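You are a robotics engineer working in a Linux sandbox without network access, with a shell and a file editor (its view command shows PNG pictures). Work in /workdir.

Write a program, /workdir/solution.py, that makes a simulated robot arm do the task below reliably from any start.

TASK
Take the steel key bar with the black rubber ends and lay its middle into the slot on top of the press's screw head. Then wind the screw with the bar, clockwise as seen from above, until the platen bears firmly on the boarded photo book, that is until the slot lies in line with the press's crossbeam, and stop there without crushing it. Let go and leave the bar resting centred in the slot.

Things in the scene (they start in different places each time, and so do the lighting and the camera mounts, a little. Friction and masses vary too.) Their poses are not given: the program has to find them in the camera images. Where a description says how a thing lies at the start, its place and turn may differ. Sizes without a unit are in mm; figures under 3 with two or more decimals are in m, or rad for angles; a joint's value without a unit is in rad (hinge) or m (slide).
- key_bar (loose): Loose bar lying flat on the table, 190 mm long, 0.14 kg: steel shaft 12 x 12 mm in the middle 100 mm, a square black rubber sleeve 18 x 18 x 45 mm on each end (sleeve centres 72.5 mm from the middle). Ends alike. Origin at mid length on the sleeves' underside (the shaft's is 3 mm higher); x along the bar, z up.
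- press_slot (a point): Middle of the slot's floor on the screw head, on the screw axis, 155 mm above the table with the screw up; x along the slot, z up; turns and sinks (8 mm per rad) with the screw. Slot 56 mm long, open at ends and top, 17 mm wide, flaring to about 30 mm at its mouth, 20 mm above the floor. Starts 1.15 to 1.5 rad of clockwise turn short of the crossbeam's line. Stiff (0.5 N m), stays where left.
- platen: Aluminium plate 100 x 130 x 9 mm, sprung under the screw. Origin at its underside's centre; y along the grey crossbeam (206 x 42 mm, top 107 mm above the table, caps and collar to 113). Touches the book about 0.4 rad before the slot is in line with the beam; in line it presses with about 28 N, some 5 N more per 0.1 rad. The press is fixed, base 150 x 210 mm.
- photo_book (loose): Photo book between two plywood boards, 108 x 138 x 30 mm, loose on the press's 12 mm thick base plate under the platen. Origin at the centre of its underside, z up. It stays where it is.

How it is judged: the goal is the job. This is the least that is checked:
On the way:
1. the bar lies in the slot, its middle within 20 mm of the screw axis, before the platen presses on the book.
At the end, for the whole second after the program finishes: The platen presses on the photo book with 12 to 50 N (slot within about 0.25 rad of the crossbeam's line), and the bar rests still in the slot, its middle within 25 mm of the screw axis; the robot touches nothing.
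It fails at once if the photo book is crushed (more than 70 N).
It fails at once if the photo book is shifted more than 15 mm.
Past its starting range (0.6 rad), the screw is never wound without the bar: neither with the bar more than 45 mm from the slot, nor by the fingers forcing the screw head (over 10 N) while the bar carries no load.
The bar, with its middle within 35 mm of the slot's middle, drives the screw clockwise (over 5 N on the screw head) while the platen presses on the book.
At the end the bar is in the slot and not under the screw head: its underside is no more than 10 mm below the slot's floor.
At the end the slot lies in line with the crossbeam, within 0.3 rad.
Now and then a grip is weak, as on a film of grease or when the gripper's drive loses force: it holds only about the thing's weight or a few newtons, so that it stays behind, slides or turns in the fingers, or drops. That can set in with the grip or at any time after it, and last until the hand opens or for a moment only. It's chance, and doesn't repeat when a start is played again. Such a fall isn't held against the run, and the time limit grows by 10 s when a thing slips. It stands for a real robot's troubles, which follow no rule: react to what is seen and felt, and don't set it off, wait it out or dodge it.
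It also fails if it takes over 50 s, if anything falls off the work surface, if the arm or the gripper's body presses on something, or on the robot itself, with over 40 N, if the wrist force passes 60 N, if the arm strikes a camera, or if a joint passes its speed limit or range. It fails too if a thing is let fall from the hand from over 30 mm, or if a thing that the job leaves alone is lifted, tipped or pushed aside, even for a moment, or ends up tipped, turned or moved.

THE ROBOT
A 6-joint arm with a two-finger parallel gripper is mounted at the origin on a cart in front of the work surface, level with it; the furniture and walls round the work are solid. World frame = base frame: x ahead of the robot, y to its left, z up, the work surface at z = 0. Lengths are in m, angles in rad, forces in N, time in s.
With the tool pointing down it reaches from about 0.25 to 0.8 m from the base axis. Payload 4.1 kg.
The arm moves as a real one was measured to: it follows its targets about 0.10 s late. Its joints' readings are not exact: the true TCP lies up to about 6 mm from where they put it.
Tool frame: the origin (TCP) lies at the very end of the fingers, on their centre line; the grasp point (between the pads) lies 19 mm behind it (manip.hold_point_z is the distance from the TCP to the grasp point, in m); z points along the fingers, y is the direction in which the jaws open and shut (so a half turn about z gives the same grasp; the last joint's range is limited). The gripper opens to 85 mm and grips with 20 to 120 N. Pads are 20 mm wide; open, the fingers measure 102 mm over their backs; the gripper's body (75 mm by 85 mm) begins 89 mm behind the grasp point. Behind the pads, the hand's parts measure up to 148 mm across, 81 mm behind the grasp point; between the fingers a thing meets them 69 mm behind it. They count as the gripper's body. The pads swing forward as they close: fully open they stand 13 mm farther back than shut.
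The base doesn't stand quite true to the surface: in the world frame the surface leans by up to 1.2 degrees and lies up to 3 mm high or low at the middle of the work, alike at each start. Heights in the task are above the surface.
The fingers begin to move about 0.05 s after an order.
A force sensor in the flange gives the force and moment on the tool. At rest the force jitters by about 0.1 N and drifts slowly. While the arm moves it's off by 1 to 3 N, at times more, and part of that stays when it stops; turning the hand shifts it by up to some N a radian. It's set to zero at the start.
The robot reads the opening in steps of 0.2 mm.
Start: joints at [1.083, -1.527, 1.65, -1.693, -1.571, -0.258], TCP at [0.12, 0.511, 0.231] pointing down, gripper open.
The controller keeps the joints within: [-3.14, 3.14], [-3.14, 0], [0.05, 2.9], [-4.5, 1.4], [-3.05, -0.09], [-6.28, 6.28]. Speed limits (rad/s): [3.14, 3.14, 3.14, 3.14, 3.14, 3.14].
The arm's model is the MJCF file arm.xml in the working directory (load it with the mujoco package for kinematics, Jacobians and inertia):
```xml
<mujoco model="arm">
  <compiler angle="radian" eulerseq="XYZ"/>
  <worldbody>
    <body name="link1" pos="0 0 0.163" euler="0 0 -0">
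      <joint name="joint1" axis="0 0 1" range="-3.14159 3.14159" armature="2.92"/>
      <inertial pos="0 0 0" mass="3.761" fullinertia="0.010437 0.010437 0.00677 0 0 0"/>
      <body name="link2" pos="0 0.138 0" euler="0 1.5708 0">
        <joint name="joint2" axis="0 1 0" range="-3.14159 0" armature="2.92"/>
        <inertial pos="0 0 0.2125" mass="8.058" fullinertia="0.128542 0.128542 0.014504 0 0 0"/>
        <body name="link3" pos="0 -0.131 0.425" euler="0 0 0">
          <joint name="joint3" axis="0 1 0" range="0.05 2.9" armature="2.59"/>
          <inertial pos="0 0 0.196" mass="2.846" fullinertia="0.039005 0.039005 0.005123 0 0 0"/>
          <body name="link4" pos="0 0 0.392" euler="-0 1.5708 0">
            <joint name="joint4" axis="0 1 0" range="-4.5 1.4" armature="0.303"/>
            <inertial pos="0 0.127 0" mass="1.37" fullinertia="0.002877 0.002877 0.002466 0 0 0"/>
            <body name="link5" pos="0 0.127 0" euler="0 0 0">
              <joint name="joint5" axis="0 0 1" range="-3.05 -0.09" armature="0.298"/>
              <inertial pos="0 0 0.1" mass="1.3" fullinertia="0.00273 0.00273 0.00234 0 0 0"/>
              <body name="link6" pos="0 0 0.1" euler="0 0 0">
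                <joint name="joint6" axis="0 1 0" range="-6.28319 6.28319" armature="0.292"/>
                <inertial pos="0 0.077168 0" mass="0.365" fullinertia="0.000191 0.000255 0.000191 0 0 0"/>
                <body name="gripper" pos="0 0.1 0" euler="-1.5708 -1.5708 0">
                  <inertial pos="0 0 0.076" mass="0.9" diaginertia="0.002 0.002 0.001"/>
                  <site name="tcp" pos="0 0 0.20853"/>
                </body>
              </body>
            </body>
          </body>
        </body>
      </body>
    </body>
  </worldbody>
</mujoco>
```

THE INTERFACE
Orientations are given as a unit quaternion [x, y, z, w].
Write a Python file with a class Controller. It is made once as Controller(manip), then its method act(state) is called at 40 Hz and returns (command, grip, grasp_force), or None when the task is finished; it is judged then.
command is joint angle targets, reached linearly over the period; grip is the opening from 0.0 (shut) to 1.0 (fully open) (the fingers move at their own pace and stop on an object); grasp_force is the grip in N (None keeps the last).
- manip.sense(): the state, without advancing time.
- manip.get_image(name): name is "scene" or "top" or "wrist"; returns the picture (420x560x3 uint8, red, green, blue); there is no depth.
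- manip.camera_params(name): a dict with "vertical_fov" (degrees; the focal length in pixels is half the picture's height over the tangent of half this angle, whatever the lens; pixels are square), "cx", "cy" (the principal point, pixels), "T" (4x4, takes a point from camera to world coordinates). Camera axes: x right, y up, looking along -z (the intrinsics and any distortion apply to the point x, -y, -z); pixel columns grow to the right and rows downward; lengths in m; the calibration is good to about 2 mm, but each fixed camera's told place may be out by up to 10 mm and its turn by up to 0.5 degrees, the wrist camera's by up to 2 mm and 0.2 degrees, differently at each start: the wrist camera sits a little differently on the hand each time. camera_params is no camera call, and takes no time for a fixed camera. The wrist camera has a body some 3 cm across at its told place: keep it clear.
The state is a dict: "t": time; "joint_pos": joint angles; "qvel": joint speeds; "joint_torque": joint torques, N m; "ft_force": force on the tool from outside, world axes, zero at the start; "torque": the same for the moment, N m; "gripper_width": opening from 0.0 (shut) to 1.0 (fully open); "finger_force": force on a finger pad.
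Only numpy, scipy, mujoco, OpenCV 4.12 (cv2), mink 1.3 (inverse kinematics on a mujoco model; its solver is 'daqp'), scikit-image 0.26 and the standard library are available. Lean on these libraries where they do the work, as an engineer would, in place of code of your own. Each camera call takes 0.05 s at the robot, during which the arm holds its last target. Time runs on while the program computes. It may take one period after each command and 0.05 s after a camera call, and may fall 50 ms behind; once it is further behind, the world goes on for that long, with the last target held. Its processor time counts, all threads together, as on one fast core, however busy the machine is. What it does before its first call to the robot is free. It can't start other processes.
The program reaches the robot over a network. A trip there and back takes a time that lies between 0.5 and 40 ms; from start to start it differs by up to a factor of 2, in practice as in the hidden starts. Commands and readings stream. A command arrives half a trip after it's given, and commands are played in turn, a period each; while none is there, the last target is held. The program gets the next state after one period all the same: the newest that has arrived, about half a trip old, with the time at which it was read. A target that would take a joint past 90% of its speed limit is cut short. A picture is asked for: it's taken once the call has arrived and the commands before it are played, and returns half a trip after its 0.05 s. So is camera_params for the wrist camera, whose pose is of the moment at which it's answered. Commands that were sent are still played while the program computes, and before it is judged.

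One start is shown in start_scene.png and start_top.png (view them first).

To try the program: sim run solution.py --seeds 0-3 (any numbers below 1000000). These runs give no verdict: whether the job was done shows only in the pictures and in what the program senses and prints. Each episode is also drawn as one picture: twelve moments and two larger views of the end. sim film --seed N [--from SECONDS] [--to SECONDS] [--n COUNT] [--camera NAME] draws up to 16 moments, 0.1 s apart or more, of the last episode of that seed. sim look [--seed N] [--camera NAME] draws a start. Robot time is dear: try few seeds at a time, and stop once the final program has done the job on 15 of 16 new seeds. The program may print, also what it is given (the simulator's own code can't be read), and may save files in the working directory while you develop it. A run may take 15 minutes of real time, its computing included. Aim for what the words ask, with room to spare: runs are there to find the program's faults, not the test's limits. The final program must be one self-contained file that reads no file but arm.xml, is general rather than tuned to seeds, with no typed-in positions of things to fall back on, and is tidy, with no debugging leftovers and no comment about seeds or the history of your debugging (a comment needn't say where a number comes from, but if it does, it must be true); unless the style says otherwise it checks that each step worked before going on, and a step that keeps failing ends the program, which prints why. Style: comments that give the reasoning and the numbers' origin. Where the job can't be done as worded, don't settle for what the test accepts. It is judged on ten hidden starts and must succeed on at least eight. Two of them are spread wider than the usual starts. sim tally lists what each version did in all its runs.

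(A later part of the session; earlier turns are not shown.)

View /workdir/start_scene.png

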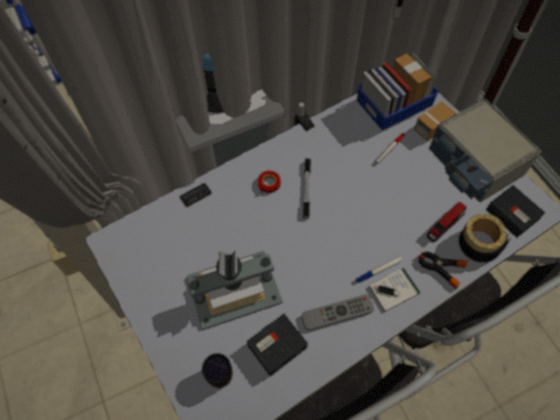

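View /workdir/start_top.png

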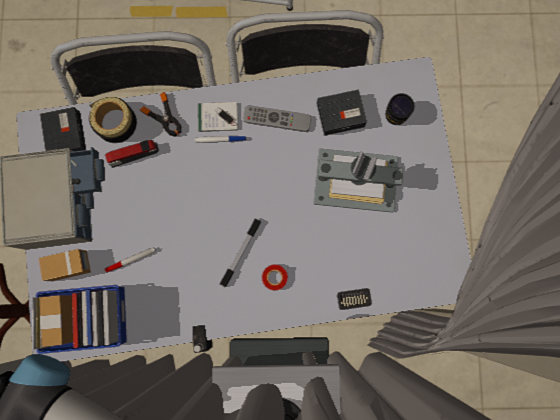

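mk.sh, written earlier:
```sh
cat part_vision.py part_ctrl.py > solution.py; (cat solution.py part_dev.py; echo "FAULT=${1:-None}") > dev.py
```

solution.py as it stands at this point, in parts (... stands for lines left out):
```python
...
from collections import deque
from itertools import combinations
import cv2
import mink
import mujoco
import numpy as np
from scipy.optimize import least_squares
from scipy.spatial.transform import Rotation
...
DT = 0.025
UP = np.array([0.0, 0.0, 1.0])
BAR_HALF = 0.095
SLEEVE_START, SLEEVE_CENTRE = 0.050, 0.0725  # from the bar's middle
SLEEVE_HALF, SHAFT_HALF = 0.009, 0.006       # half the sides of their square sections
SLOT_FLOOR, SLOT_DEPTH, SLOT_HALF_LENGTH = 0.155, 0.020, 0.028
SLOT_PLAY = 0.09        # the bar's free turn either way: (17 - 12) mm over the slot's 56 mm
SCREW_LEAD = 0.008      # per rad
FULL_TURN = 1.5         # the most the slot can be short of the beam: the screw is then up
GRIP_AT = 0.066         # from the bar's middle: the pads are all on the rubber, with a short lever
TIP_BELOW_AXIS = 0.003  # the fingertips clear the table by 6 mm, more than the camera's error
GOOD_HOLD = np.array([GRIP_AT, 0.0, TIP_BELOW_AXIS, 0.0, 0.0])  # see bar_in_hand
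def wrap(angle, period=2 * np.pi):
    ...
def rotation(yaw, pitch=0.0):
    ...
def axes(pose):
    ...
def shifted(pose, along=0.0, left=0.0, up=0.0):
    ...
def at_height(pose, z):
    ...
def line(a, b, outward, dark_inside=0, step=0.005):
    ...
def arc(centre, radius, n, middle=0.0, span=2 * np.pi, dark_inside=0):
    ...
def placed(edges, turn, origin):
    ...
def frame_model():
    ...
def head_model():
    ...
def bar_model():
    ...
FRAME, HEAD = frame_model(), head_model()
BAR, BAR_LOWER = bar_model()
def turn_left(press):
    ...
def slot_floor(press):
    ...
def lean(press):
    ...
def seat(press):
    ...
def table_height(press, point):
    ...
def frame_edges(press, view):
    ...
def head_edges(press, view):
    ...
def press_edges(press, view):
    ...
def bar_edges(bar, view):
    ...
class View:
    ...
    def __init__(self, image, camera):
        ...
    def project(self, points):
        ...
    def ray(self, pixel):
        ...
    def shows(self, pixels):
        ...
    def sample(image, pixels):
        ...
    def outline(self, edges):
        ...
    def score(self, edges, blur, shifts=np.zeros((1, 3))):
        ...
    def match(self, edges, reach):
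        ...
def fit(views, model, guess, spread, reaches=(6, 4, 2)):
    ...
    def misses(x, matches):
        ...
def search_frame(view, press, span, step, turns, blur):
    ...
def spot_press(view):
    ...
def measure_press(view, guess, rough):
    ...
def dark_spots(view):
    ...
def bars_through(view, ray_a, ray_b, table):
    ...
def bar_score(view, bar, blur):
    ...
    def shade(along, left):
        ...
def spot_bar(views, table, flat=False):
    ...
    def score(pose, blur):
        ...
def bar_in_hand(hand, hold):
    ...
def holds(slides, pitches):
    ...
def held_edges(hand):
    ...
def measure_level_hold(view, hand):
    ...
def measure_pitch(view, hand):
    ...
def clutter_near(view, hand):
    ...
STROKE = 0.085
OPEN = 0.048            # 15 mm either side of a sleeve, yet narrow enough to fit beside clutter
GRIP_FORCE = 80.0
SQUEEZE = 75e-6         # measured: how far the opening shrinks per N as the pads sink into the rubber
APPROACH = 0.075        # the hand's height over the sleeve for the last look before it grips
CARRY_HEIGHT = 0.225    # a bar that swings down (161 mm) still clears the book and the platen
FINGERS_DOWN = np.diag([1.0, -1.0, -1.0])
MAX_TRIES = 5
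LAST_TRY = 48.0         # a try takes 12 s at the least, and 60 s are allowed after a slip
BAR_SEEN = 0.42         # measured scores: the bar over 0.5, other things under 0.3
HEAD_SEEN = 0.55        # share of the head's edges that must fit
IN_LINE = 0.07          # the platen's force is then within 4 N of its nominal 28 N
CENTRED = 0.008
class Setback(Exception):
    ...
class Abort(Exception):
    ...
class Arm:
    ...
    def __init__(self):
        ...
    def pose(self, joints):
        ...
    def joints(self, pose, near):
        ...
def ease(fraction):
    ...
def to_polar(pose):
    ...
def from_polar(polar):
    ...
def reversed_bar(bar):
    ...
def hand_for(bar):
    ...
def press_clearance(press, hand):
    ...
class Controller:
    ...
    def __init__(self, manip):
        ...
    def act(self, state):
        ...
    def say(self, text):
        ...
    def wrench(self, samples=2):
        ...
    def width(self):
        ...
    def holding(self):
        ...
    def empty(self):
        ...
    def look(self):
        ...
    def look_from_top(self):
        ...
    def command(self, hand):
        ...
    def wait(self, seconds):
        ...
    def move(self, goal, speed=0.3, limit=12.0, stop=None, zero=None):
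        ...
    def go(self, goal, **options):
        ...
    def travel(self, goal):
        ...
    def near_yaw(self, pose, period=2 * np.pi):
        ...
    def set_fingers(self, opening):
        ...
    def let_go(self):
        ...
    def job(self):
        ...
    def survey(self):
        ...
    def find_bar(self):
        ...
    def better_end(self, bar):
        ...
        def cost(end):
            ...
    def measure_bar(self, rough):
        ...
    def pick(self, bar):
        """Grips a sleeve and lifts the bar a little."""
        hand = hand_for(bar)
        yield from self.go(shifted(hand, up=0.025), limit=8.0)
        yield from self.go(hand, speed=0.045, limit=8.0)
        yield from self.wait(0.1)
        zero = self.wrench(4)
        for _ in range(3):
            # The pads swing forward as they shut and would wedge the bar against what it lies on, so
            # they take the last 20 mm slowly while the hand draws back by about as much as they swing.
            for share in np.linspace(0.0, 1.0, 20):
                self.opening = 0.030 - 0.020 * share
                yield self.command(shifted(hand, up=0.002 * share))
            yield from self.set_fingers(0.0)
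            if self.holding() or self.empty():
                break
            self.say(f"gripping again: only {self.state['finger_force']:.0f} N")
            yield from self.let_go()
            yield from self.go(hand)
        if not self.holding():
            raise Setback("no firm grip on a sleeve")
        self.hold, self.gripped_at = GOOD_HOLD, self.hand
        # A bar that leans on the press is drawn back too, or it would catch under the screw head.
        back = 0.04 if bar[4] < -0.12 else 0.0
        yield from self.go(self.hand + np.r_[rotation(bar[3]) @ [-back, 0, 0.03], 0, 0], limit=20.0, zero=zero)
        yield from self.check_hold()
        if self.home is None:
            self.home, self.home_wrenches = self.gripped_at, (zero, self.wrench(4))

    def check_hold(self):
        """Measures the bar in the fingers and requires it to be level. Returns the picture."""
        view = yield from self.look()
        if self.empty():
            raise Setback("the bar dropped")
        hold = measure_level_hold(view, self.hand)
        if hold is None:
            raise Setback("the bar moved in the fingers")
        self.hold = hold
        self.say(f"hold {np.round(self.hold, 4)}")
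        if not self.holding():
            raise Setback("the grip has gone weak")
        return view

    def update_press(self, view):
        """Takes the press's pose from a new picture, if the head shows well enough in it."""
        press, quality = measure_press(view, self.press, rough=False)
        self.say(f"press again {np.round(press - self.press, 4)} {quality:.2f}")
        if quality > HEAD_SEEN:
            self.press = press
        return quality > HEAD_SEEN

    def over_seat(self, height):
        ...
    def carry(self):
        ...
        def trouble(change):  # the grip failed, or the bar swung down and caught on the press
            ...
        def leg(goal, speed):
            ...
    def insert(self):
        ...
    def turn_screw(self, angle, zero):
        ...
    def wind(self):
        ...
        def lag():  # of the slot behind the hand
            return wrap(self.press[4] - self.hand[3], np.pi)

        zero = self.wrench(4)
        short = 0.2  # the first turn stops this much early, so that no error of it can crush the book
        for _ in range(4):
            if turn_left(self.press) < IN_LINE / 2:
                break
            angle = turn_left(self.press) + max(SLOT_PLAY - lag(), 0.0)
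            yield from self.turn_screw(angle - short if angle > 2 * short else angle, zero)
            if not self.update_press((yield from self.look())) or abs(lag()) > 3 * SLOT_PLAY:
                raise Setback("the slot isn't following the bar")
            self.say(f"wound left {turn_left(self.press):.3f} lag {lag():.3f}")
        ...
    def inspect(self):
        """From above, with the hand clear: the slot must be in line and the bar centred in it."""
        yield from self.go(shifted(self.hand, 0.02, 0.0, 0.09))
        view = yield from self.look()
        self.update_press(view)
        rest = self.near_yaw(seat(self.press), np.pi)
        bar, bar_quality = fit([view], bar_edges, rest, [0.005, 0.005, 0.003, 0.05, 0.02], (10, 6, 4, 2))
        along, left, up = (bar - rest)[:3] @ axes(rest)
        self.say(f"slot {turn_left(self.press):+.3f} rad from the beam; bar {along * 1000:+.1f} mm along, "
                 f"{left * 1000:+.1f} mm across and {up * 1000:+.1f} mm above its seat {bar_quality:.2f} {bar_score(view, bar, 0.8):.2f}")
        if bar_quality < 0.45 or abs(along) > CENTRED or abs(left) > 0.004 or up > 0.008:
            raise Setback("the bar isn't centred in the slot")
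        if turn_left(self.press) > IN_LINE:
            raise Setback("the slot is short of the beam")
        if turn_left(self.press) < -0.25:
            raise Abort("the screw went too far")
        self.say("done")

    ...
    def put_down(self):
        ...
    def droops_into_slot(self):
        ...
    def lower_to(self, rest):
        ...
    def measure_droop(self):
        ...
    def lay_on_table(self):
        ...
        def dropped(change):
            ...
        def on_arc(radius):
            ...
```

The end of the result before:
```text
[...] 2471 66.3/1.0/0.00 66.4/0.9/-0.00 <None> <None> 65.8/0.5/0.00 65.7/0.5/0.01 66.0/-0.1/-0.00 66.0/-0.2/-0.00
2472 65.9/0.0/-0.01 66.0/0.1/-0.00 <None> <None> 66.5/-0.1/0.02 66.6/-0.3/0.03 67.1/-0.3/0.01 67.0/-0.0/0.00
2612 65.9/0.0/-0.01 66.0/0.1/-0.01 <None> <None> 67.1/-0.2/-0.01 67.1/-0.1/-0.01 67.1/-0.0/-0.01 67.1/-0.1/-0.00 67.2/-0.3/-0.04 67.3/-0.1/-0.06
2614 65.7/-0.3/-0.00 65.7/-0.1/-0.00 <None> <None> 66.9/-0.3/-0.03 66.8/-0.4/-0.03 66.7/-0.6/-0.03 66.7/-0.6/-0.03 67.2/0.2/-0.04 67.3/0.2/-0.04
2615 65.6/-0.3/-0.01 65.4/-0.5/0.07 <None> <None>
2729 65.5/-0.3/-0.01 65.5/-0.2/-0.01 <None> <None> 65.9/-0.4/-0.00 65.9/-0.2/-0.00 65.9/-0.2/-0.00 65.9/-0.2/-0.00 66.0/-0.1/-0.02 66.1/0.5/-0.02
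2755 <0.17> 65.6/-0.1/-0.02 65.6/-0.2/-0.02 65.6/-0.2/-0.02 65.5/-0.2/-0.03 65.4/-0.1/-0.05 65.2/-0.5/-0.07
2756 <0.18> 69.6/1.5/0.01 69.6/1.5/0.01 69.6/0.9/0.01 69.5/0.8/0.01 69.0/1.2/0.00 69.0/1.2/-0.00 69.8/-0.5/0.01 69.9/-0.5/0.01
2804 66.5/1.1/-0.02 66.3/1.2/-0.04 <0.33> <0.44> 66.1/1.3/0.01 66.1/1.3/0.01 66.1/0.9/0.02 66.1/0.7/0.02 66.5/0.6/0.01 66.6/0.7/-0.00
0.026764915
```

```bash
cd /workdir; python - <<'E'
import re
s=open('part_ctrl.py').read()
def rep(a,b):
    global s
    assert s.count(a)==1,(s.count(a),a); s=s.replace(a,b)
for k in ('hold ','press again','floor ','wound left','droop '):
    s,n=re.subn(r'\n *self\.say\(f"'+k+r'.*','',s); assert n==1,k
rep(''' above its seat {bar_quality:.2f} {bar_score(view, bar, 0.8):.2f}")''',''' above its seat")''')
rep('''            if not self.holding():
                raise Setback("the grip gave''','''            if angle > 0 and not self.holding():
                raise Setback("the grip gave''')
open('part_ctrl.py','w').write(s)
E
sh mk.sh; awk 'length>112{print FILENAME": "FNR": "length}' solution.py; sed -n '/^# -* robot/,$p' solution.py
```

```text
# ---------------------------------------------------------------------------------------- robot

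STROKE = 0.085
OPEN = 0.048            # 15 mm either side of a sleeve, yet narrow enough to fit beside clutter
GRIP_FORCE = 80.0
SQUEEZE = 75e-6         # measured: how far the opening shrinks per N as the pads sink into the rubber
APPROACH = 0.075        # the hand's height over the sleeve for the last look before it grips
CARRY_HEIGHT = 0.225    # a bar that swings down (161 mm) still clears the book and the platen
FINGERS_DOWN = np.diag([1.0, -1.0, -1.0])

MAX_TRIES = 5
LAST_TRY = 48.0         # a try takes 12 s at the least, and 60 s are allowed after a slip
BAR_SEEN = 0.42         # measured scores: the bar over 0.5, other things under 0.3
HEAD_SEEN = 0.55        # share of the head's edges that must fit
IN_LINE = 0.07          # the platen's force is then within 4 N of its nominal 28 N
CENTRED = 0.008


class Setback(Exception):
    """A step went wrong in a way that a new grip can put right."""


class Abort(Exception):
    """The job can't go on."""


class Arm:
    """Kinematics between joint angles and hand poses."""

    def __init__(self):
        self.configuration = mink.Configuration(mujoco.MjModel.from_xml_path("arm.xml"))
        self.task = mink.FrameTask("tcp", "site", position_cost=1.0, orientation_cost=0.3)

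    def pose(self, joints):
        self.configuration.update(joints)
        tcp = self.configuration.get_transform_frame_to_world("tcp", "site")
        along = tcp.rotation().as_matrix()[:, 0]
        return np.r_[tcp.translation(), np.arctan2(along[1], along[0]), -np.arcsin(along[2])]

    def joints(self, pose, near):
        self.configuration.update(near)
        self.task.set_target(mink.SE3.from_rotation_and_translation(
            mink.SO3.from_matrix(axes(pose) @ FINGERS_DOWN), pose[:3]))
        for _ in range(8):
            velocity = mink.solve_ik(self.configuration, [self.task], DT, "daqp", damping=1e-6)
            self.configuration.integrate_inplace(velocity, DT)
            if np.abs(self.task.compute_error(self.configuration)).max() < 5e-5:
                return self.configuration.q
        raise Abort(f"the hand can't reach {np.round(pose, 3)}")


def ease(fraction):
    """The minimum-jerk profile; its top speed is 1.875 times its mean."""
    return fraction ** 3 * (10 - 15 * fraction + 6 * fraction ** 2)


def to_polar(pose):
    return np.r_[np.hypot(*pose[:2]), np.arctan2(pose[1], pose[0]), pose[2:]]


def from_polar(polar):
    return np.r_[polar[0] * np.cos(polar[1]), polar[0] * np.sin(polar[1]), polar[2:]]


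def reversed_bar(bar):
    return np.r_[bar[:3], bar[3] + np.pi, -bar[4]]


def hand_for(bar):
    """The hand's pose for a grip on the sleeve at the bar's -x end."""
    return shifted(bar, -GRIP_AT, 0.0, -TIP_BELOW_AXIS)


def press_clearance(press, hand):
    """The gap between the open hand and the press, the hand taken as a set of balls and the press
    as boxes: base, book with platen, beam with its columns, and head."""
    balls = np.array([(0, side * left, up, radius) for side in (-1, 1) for left, up, radius in
                      [(0.028, 0.012, 0.011), (0.032, 0.035, 0.014), (0.038, 0.07, 0.022),
                       (0.045, 0.1, 0.025), (0.0, 0.15, 0.045)]] + [(0.075, -0.023, 0.188, 0.02)])
    points = np.abs((balls[:, :3] @ axes(hand).T + hand[:3] - press[:3]) @ rotation(press[3]))
    boxes = np.array([(0.105, 0.075, 0.012), (0.072, 0.058, 0.06), (0.103, 0.021, 0.113),
                      (0.03, 0.03, SLOT_FLOOR + SLOT_DEPTH)])
    gaps = np.linalg.norm(np.maximum(points[:, None] - boxes, 0), axis=2)
    return (gaps - balls[:, 3:]).min()


class Controller:
    """The job is written as a generator that yields one command per period."""

    def __init__(self, manip):
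        self.manip = manip
        self.arm = Arm()
        self.opening = STROKE
        self.wrenches = deque(maxlen=8)
        self.state = None
        self.joints = self.hand = None  # as last commanded
        self.press = None
        self.hold = None                # how the bar sits in the fingers; see bar_in_hand
        self.gripped_at = None          # the hand's pose at the latest grip
        self.home = None                # and at the first, where there is room to lay the bar down
        self.home_wrenches = None       # sensed there with the hand empty, and with the bar held level
        self.top = None                 # the top camera's first picture
        self.steps = self.job()

    def act(self, state):
        self.state = state
        self.wrenches.append(np.r_[state["ft_force"], state["torque"]])
        try:
            return next(self.steps, None)
        except Abort as reason:
            self.say(f"gave up: {reason}")
            return None

    def say(self, text):
        print(f"{self.state['t']:5.1f} s  {text}")

    # ---- sensing

    def wrench(self, samples=2):
        """Force and moment. Their zero wanders, so only changes over a short move mean anything."""
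        return np.mean(list(self.wrenches)[-samples:], axis=0)

    def width(self):
        return self.state["gripper_width"] * STROKE

    def holding(self):
        """Whether the fingers squeeze something as thick as a sleeve, and firmly."""
        force = self.state["finger_force"]
        return force > GRIP_FORCE / 2 and abs(self.width() + SQUEEZE * force - 2 * SLEEVE_HALF) < 0.004

    def empty(self):
        return self.width() < 0.004

    def look(self):
        """A wrist picture, once the arm, which runs 0.1 s late, has come to rest."""
        yield from self.wait(0.2)
        return View(self.manip.get_image("wrist"), self.manip.camera_params("wrist"))

    def look_from_top(self):
        return View(self.manip.get_image("top"), self.manip.camera_params("top"))

    # ---- moving

    def command(self, hand):
        self.hand = np.array(hand, float)
        self.joints = self.arm.joints(self.hand, self.joints)
        return self.joints, self.opening / STROKE, GRIP_FORCE

    def wait(self, seconds):
        for _ in range(round(seconds / DT)):
            yield self.joints, self.opening / STROKE, GRIP_FORCE

    def move(self, goal, speed=0.3, limit=12.0, stop=None, zero=None):
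        """A move at the given mean speed, curving round the robot's base so as never to pass close
        to it. Returns False if it was cut short, by `stop` or by a force over `limit`; the limit
        grows by the sensor's drift with turning (measured: about 5 N per rad)."""
        start, zero = to_polar(self.hand), self.wrench(4) if zero is None else zero
        way = to_polar(goal) - start
        distance, turn = np.linalg.norm((goal - self.hand)[:3]), np.linalg.norm(way[3:])
        swing = max(abs(way[1]), abs(way[3] - way[1]), abs(way[4]))  # of the base and wrist joints
        # The second term keeps short moves gentle, the third the joints well under their 3.14 rad/s.
        count = int(max(distance / speed, 1.9 * np.sqrt(distance), 0.25 + swing / 1.2) / DT)
        shares = ease(np.arange(count + 1) / count)
        for i in range(1, count + 1):
            yield self.command(from_polar(start + shares[i] * way))
            change = self.wrench() - zero
            if np.linalg.norm(change[:3]) > limit + 6.0 * turn * shares[i]:
                # The arm is about 6 periods behind its orders: go back to before the knock.
                for share in np.linspace(shares[i], shares[max(i - 9, 0)], 7)[1:]:
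                    yield self.command(from_polar(start + share * way))
                yield from self.wait(0.2)
                return False
            if stop and stop(change):
                for periods in (0.75, 1.25, 1.5):  # brake
                    share = min(shares[i] + periods * (shares[i] - shares[i - 1]), 1.0)
                    yield self.command(from_polar(start + share * way))
                return False
        return True

    def go(self, goal, **options):
        if not (yield from self.move(goal, **options)):
            raise Setback("a move was blocked")

    def travel(self, goal):
        """With an empty hand: up first, if need be, so as to pass over the press."""
        if self.hand[2] < CARRY_HEIGHT - 0.03 and np.linalg.norm((goal - self.hand)[:2]) > 0.02:
            yield from self.go(at_height(self.hand, CARRY_HEIGHT - 0.02))
        yield from self.go(goal, speed=0.38)

    def near_yaw(self, pose, period=2 * np.pi):
        """The pose with the equivalent yaw nearest to the hand's."""
        return np.r_[pose[:3], self.hand[3] + wrap(pose[3] - self.hand[3], period), pose[4]]

    def set_fingers(self, opening):
        """Orders an opening and waits until the fingers stand still."""
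        self.opening = opening
        yield from self.wait(0.2)
        for _ in range(20):
            before = self.width()
            yield from self.wait(0.075)
            if abs(self.width() - before) < 0.0004:
                break

    def let_go(self):
        yield from self.set_fingers(OPEN)
        self.hold = None

    # ---- the job

    def job(self):
        self.joints = np.array(self.state["joint_pos"])
        self.hand = self.arm.pose(self.joints)
        try:
            bar = yield from self.survey()
        except Setback as reason:
            raise Abort(reason) from None
        for _ in range(MAX_TRIES):
            try:
                if bar is None:
                    bar = yield from self.find_bar()
                bar = yield from self.measure_bar(bar)
                yield from self.pick(bar)
                yield from self.carry()
                yield from self.insert()
                yield from self.wind()
                yield from self.let_go()
                yield from self.inspect()
                return
            except Setback as reason:
                self.say(f"setback: {reason}")
                bar = None
                yield from self.put_down()
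                if self.state["t"] > LAST_TRY:
                    raise Abort("there is no time for another try") from None
        raise Abort(f"{MAX_TRIES} tries failed")

    def survey(self):
        """Finds both things from above and measures the press from close by. Returns the bar."""
        self.top = self.look_from_top()
        score, press = spot_press(self.top)
        bar, bar_seen = spot_bar([self.top], 0.0, flat=True)
        if score < 0.35:
            raise Abort("the press is not to be seen")
        # Of the slot's two directions, take the one that keeps the hand on the robot's side.
        ahead = np.arctan2(press[1], press[0])
        press[3] = ahead + wrap(press[3] + FULL_TURN / 2 + 0.4 - ahead, np.pi) - FULL_TURN / 2 - 0.4
        press[4] = press[3] + 1.33  # the middle of its starting range
        self.opening = OPEN
        yield from self.go(self.hand + [0, 0, 0.05, 0, 0])  # it sets out over the tallest clutter
        for side in (0.0, 0.04, -0.04):  # another standpoint moves the arm's shadow
            yield from self.travel(at_height(shifted(seat(press), -0.05, side), CARRY_HEIGHT))
            self.press, quality = measure_press((yield from self.look()), press, rough=True)
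            if quality > HEAD_SEEN and 0.9 < turn_left(self.press) < 1.7:
                self.say(f"press at {np.round(self.press[:3], 3)}, {turn_left(self.press):.2f} rad to wind")
                return bar if bar_seen > BAR_SEEN else None
        raise Abort("the slot can't be made out")

    def find_bar(self):
        """Looks for a bar that is no longer held: below the hand, then from high up, and last with
        the top camera, the arm swung out of its way."""
        table = self.press[2]
        radius, bearing = to_polar(self.hand)[:2]
        below = np.r_[self.hand[:2], max(self.hand[2], CARRY_HEIGHT + 0.03), self.hand[3], 0.0]
        high = from_polar([np.clip(radius - 0.1, 0.3, 0.55), bearing, 0.40, bearing, 0.0])
        for standpoint in (below, high):
            yield from self.go(standpoint)
            bar, score = spot_bar([(yield from self.look())], table)
            if score > BAR_SEEN:
                return bar
        for side in (1, -1):
            yield from self.go(np.r_[0.25, side * 0.42, 0.35, side * 1.0, 0.0], speed=0.38)
            yield from self.wait(0.15)
            bar, score = spot_bar([self.look_from_top()], table)
            if score > BAR_SEEN:
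                return bar
        raise Abort("the bar is not to be seen")

    def better_end(self, bar):
        """The bar turned so that its -x end is the one with more room for the hand, or else the
        one that needs less turning on the way to the slot."""
        def cost(end):
            hand = hand_for(end)
            crowding = (max(0.02 - press_clearance(self.press, hand), 0.0) / 0.015) ** 2
            if end[2] < 0.05:
                crowding += 8 * clutter_near(self.top, hand)
            # The arm is straight at 0.82 m from shoulder to wrist, 0.31 m up the tool from the TCP.
            radius, _, height = to_polar(shifted(hand, up=0.31 + APPROACH))[:3]
            crowding += 100 * max(np.hypot(radius - 0.1, height - 0.163) - 0.75, 0.3 - radius, 0.0)
            turning = abs(end[3] - self.hand[3]) + abs(end[3] - self.press[4])
            return crowding + 0.06 * turning + 2 * max(end[4] - 0.15, 0.0)  # a leaning bar: its low end

        ends = [bar.copy(), reversed_bar(bar)]
        for end in ends:
            end[3] = self.press[4] + wrap(end[3] - self.press[4])
        return min(ends, key=cost)

    def measure_bar(self, rough):
        """Measures the bar from high up and again from just over the sleeve to be gripped, where
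        the hand stays."""
        moved = self.gripped_at is not None  # after a slip it may lean on something
        rough = self.near_yaw(rough, np.pi) if moved else self.better_end(rough)
        above = np.r_[rough[:2], max(CARRY_HEIGHT - 0.02, rough[2] + 0.11), rough[3], 0.0]
        yield from self.travel(shifted(above, -0.04))
        views = [(yield from self.look())]
        if moved:
            yield from self.go(shifted(self.hand, left=0.07))
            views.append((yield from self.look()))
            if np.linalg.norm(rough[:2] - self.press[:2]) < 0.05:
                self.update_press(views[0])  # the screw may have been turned
        bar, score = spot_bar(views, table_height(self.press, rough))
        if score < BAR_SEEN:
            raise Setback("the bar isn't where it seemed to be")
        bar = bar if np.cos(bar[3] - self.hand[3]) > 0 else reversed_bar(bar)
        bar = self.near_yaw(bar)
        if moved or np.linalg.norm((bar - rough)[:2]) > 0.03:
            bar = self.better_end(bar)
            yield from self.go(at_height(np.r_[hand_for(bar)[:4], 0.0], self.hand[2]))
        if abs(bar[4]) > 1.0 or press_clearance(self.press, hand_for(bar)) < -0.005:
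            raise Abort("the bar lies where the hand can't get at it")
        yield from self.go(shifted(hand_for(bar), up=APPROACH))
        views.append((yield from self.look()))
        bar, quality = fit(views, bar_edges, bar, [0.005, 0.005, 0.005, 0.05, 0.05], (8, 4, 2))
        if quality < 0.45:
            raise Setback("the pictures of the bar disagree")
        lying = table_height(self.press, bar) + SLEEVE_HALF
        if abs(bar[4]) < 0.05 and abs(bar[2] - lying) < 0.008:  # flat: the press tells its height too
            bar[2], bar[4] = (bar[2] + lying) / 2, 0.0
        self.say(f"bar at {np.round(bar, 3)}")
        return bar

    def pick(self, bar):
        """Grips a sleeve and lifts the bar a little."""
        hand = hand_for(bar)
        yield from self.go(shifted(hand, up=0.025), limit=8.0)
        yield from self.go(hand, speed=0.045, limit=8.0)
        yield from self.wait(0.1)
        zero = self.wrench(4)
        for _ in range(3):
            # The pads swing forward as they shut and would wedge the bar against what it lies on, so
            # they take the last 20 mm slowly while the hand draws back by about as much as they swing.
            for share in np.linspace(0.0, 1.0, 20):
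                self.opening = 0.030 - 0.020 * share
                yield self.command(shifted(hand, up=0.002 * share))
            yield from self.set_fingers(0.0)
            if self.holding() or self.empty():
                break
            self.say(f"gripping again: only {self.state['finger_force']:.0f} N")
            yield from self.let_go()
            yield from self.go(hand)
        if not self.holding():
            raise Setback("no firm grip on a sleeve")
        self.hold, self.gripped_at = GOOD_HOLD, self.hand
        # A bar that leans on the press is drawn back too, or it would catch under the screw head.
        back = 0.04 if bar[4] < -0.12 else 0.0
        yield from self.go(self.hand + np.r_[rotation(bar[3]) @ [-back, 0, 0.03], 0, 0], limit=20.0, zero=zero)
        yield from self.check_hold()
        if self.home is None:
            self.home, self.home_wrenches = self.gripped_at, (zero, self.wrench(4))

    def check_hold(self):
        """Measures the bar in the fingers and requires it to be level. Returns the picture."""
        view = yield from self.look()
        if self.empty():
            raise Setback("the bar dropped")
        hold = measure_level_hold(view, self.hand)
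        if hold is None:
            raise Setback("the bar moved in the fingers")
        self.hold = hold
        if not self.holding():
            raise Setback("the grip has gone weak")
        return view

    def update_press(self, view):
        """Takes the press's pose from a new picture, if the head shows well enough in it."""
        press, quality = measure_press(view, self.press, rough=False)
        if quality > HEAD_SEEN:
            self.press = press
        return quality > HEAD_SEEN

    def over_seat(self, height):
        """The hand's pose that holds the bar this far above its seat. Bar and press are measured
        with the same camera, so the camera's mounting error cancels."""
        bar = self.near_yaw(seat(self.press), np.pi)
        return shifted(bar, -self.hold[0], -self.hold[1], height - self.hold[2])

    def carry(self):
        """Brings the bar to just above the slot's mouth, looking at it after each leg."""
        def trouble(change):  # the grip failed, or the bar swung down and caught on the press
            return not self.holding() or abs(change[5]) > 0.35

        def leg(goal, speed):
            arrived = yield from self.move(goal, speed=speed, stop=trouble)
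            view = yield from self.check_hold()
            if not arrived:
                raise Setback("the bar caught on something")
            return view

        if np.linalg.norm(bar_in_hand(self.hand, self.hold)[:2] - self.press[:2]) > 0.03:
            height = self.press[2] + CARRY_HEIGHT
            yield from leg(at_height(self.hand, height), 0.25)
            if self.hand[4] != 0.0:
                yield from leg(np.r_[self.hand[:4], 0.0], 0.2)
            yield from leg(at_height(shifted(seat(self.press), -self.hold[0], -self.hold[1]), height), 0.2)
        # Seen again from here, the press carries the same errors of the arm as the bar does.
        self.update_press((yield from leg(self.over_seat(SLOT_DEPTH + 0.012), 0.1)))

    def insert(self):
        """Lowers the bar until it touches the slot's floor. The contact is some 66 mm from the
        fingers, so the moments show it better than the forces: a side push steers the hand, and
        an upward one halts it."""
        # A bar that droops a little meets the floor early, at the slot's far end.
        droop = max(self.hold[4], 0.0) * (self.hold[0] + SLOT_HALF_LENGTH)
        yield from self.go(self.over_seat(SLOT_DEPTH + 0.004 + droop), limit=8.0)
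        yield from self.wait(0.1)
        zero, floor = self.wrench(4), self.over_seat(0.0)[2]
        left = axes(self.hand)[:, 1]
        for _ in range(int(4.0 / DT)):
            change = self.wrench() - zero
            height = self.hand[2] - floor
            touching = abs(change[3:] @ left) > 0.12 or change[2] > 5.0
            if (touching and height < 0.005 + droop) or height < -0.006:
                break
            sink = -0.003 if touching else 0.025 if height > 0.007 + droop else 0.008
            velocity = np.clip(0.03 * change[5], -0.006, 0.006) * left - sink * UP
            yield self.command(self.hand + np.r_[velocity * DT, 0, 0])
        else:
            raise Setback("the bar won't go down into the slot")
        if not touching:
            raise Setback("the bar didn't meet the slot's floor firmly")
        # Back by the arm's lag and a little more, so that the bar doesn't rub on the floor.
        yield from self.move(self.hand + [0, 0, 0.002, 0, 0])
        yield from self.wait(0.1)

    def turn_screw(self, angle, zero):
        """Turns the held bar clockwise about the screw, sinking with it. If the hand circles the
        wrong point, one end of the slot takes all the load and twists the bar in the fingers;
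        the hand gives way to that twist, which draws its circle on to the screw's axis."""
        count = int((0.35 + abs(angle) / 0.55) / DT)
        for i in range(count):
            step = angle * (ease((i + 1) / count) - ease(i / count))
            change = self.wrench() - zero
            if angle > 0 and not self.holding():
                raise Setback("the grip gave way while winding")
            # Winding takes 0.75 N m at most: 27 N if it all goes through one end of the slot.
            if np.linalg.norm(change[:3]) > 40.0:
                raise Setback("the screw binds")
            pivot = shifted(self.hand, self.hold[0], np.clip(0.004 * change[5], -0.004, 0.004) * DT)
            yield self.command(shifted(pivot + [0, 0, -SCREW_LEAD * step, -step, 0], -self.hold[0]))
        yield from self.wait(0.1)

    def wind(self):
        """Winds most of the way, sees where the slot has got to, and winds the rest."""
        def lag():  # of the slot behind the hand
            return wrap(self.press[4] - self.hand[3], np.pi)

        zero = self.wrench(4)
        short = 0.2  # the first turn stops this much early, so that no error of it can crush the book
        for _ in range(4):
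            if turn_left(self.press) < IN_LINE / 2:
                break
            angle = turn_left(self.press) + max(SLOT_PLAY - lag(), 0.0)
            yield from self.turn_screw(angle - short if angle > 2 * short else angle, zero)
            if not self.update_press((yield from self.look())) or abs(lag()) > 3 * SLOT_PLAY:
                raise Setback("the slot isn't following the bar")
        # Back to the middle of the play, so that the bar is free of load when the fingers open.
        yield from self.turn_screw(-lag(), zero)

    def inspect(self):
        """From above, with the hand clear: the slot must be in line and the bar centred in it."""
        yield from self.go(shifted(self.hand, 0.02, 0.0, 0.09))
        view = yield from self.look()
        self.update_press(view)
        rest = self.near_yaw(seat(self.press), np.pi)
        bar, bar_quality = fit([view], bar_edges, rest, [0.005, 0.005, 0.003, 0.05, 0.02], (10, 6, 4, 2))
        along, left, up = (bar - rest)[:3] @ axes(rest)
        self.say(f"slot {turn_left(self.press):+.3f} rad from the beam; bar {along * 1000:+.1f} mm along, "
                 f"{left * 1000:+.1f} mm across and {up * 1000:+.1f} mm above its seat")
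        if bar_quality < 0.45 or abs(along) > CENTRED or abs(left) > 0.004 or up > 0.008:
            raise Setback("the bar isn't centred in the slot")
        if turn_left(self.press) > IN_LINE:
            raise Setback("the slot is short of the beam")
        if turn_left(self.press) < -0.25:
            raise Abort("the screw went too far")
        self.say("done")

    # ---- recovery

    def put_down(self):
        """Empties the hand without letting the bar fall: into the slot if it is over it, back where
        it was if it has just been lifted, and else on to the table."""
        if self.hold is not None and not self.empty():
            off_axis = (seat(self.press) - shifted(self.hand, GRIP_AT))[:2]
            seated = seat(self.press)[2] - TIP_BELOW_AXIS
            if np.linalg.norm(off_axis) < 0.012 and (
                    self.hand[2] < seated + SLOT_DEPTH + 0.02 or (yield from self.droops_into_slot())):
                if self.hand[2] > seated + 0.006:
                    yield from self.lower_to(np.r_[self.hand[:2] + off_axis, seated, self.hand[3:]])
            elif self.home is None or np.linalg.norm((self.hand - self.gripped_at)[:3]) < 0.055:
                yield from self.lower_to(self.gripped_at)
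            else:
                yield from self.lay_on_table()
        yield from self.let_go()
        yield from self.move(shifted(self.hand, up=0.04), limit=20.0)

    def droops_into_slot(self):
        """From the carrying height, a bar that has swung down rests in the slot at 0.6 rad."""
        pitch = measure_pitch((yield from self.look()), self.hand)
        return pitch is not None and pitch < 0.8

    def lower_to(self, rest):
        """Lowers a slipped bar until the hand is 6 mm short of where a well held one would rest, or
        until it lands. It may have slid 12 mm down the pads, and a landing is stiff (measured: about
        20 N per mm) and felt 0.15 s late, so the end of the way is slow. The low end lands first
        and pivots the bar level, which takes less force than the landing itself."""
        zero = self.wrench(4)
        while (way := np.linalg.norm((rest - self.hand)[:3])) > 0.006 and not self.empty():
            if (self.wrench(1) - zero)[2] > 13.0:
                break
            speed = np.clip(3.0 * (way - 0.013), 0.008, 0.04)
            yield self.command(self.hand + (rest - self.hand) * speed * DT / way)
        yield from self.wait(0.1)

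    def measure_droop(self):
        """The pitch of a slipped bar, with the hand turned as it was at the first grip. Once the bar
        has swung past the vertical the fingers hide it, and its weight's moment has to tell."""
        yield from self.wait(0.3)  # for the swinging to die down
        pitch = measure_pitch((yield from self.look()), self.hand)
        if pitch is not None:
            return np.clip(pitch, 0.0, np.pi / 2)
        empty, level, now = (wrench[3:] @ axes(self.home)[:, 1]
                             for wrench in (*self.home_wrenches, self.wrench(8)))
        cosine = np.clip((now - empty) / max(level - empty, 0.06), -1.0, 1.0)
        return np.arccos(cosine) if abs(cosine) > 0.25 else np.pi / 2  # less than that may be drift

    def lay_on_table(self):
        """Takes the drooping bar back the way it came and stands its low end on the table, then
        draws the hand back and down along an arc about that end until the bar lies flat. All of
        this happens within the outline that the bar had at the start."""
        def dropped(change):
            return self.empty()

        if np.linalg.norm((self.home - self.hand)[:2]) > 0.02:
            for height in (CARRY_HEIGHT, CARRY_HEIGHT + 0.12):  # the second clears all of the press
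                yield from self.move(at_height(self.hand, self.press[2] + height))
                back = yield from self.move(at_height(self.home, self.hand[2]), speed=0.15, stop=dropped)
                if back or self.empty():
                    break
            else:
                raise Abort("the slipped bar is caught on something")
        pitch = yield from self.measure_droop()
        if self.empty():
            return
        spin = 0.0
        if pitch > np.pi / 2:  # it points backward, so the hand turns round, above the press's height
            pitch, spin = np.pi - pitch, -np.copysign(np.pi, self.hand[3])
            yield from self.move(at_height(self.hand, self.press[2] + CARRY_HEIGHT + 0.12), stop=dropped)
            yield from self.move(self.hand + [0, 0, 0, spin, 0], stop=dropped)
        reach = GRIP_AT + BAR_HALF
        tip = shifted(self.home, reach - 0.01)

        def on_arc(radius):
            return shifted(tip, -radius * np.cos(pitch), 0.0, radius * np.sin(pitch)) + [0, 0, 0, spin, 0]

        # It may have slid out by up to 30 mm, so the last part of the way down is felt.
        standing = on_arc(reach)
        for goal, speed in [(at_height(standing, self.hand[2]), 0.12),
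                            (at_height(standing, min(self.hand[2], standing[2] + 0.03)), 0.15)]:
            yield from self.move(goal, speed, 8.0, dropped)
            if self.empty():
                return
        yield from self.wait(0.15)
        zero = self.wrench(4)
        while (self.wrench() - zero)[2] < 2.0 and self.hand[2] > standing[2] - 0.005 * np.sin(pitch):
            yield self.command(self.hand - [0, 0, 0.03 * DT, 0, 0])
            if self.empty():
                return
        radius, pitch = np.linalg.norm((self.hand - tip)[:3]), np.arctan2(
            self.hand[2] - tip[2], np.linalg.norm((self.hand - tip)[:2]))
        rate = 0.0
        while pitch > 0.15 and not self.empty():
            rate = min(rate + 3.0 * DT, 0.9, 1.7 * pitch)
            pitch -= rate * DT
            push = (self.wrench() - zero)[:3] @ (self.hand - tip)[:3] / radius
            radius += np.clip(0.004 * (push - 2.0), -0.004, 0.04) * DT  # keeps a light push on the end
            yield self.command(on_arc(radius))
        yield from self.lower_to(at_height(self.hand, self.home[2]))
```

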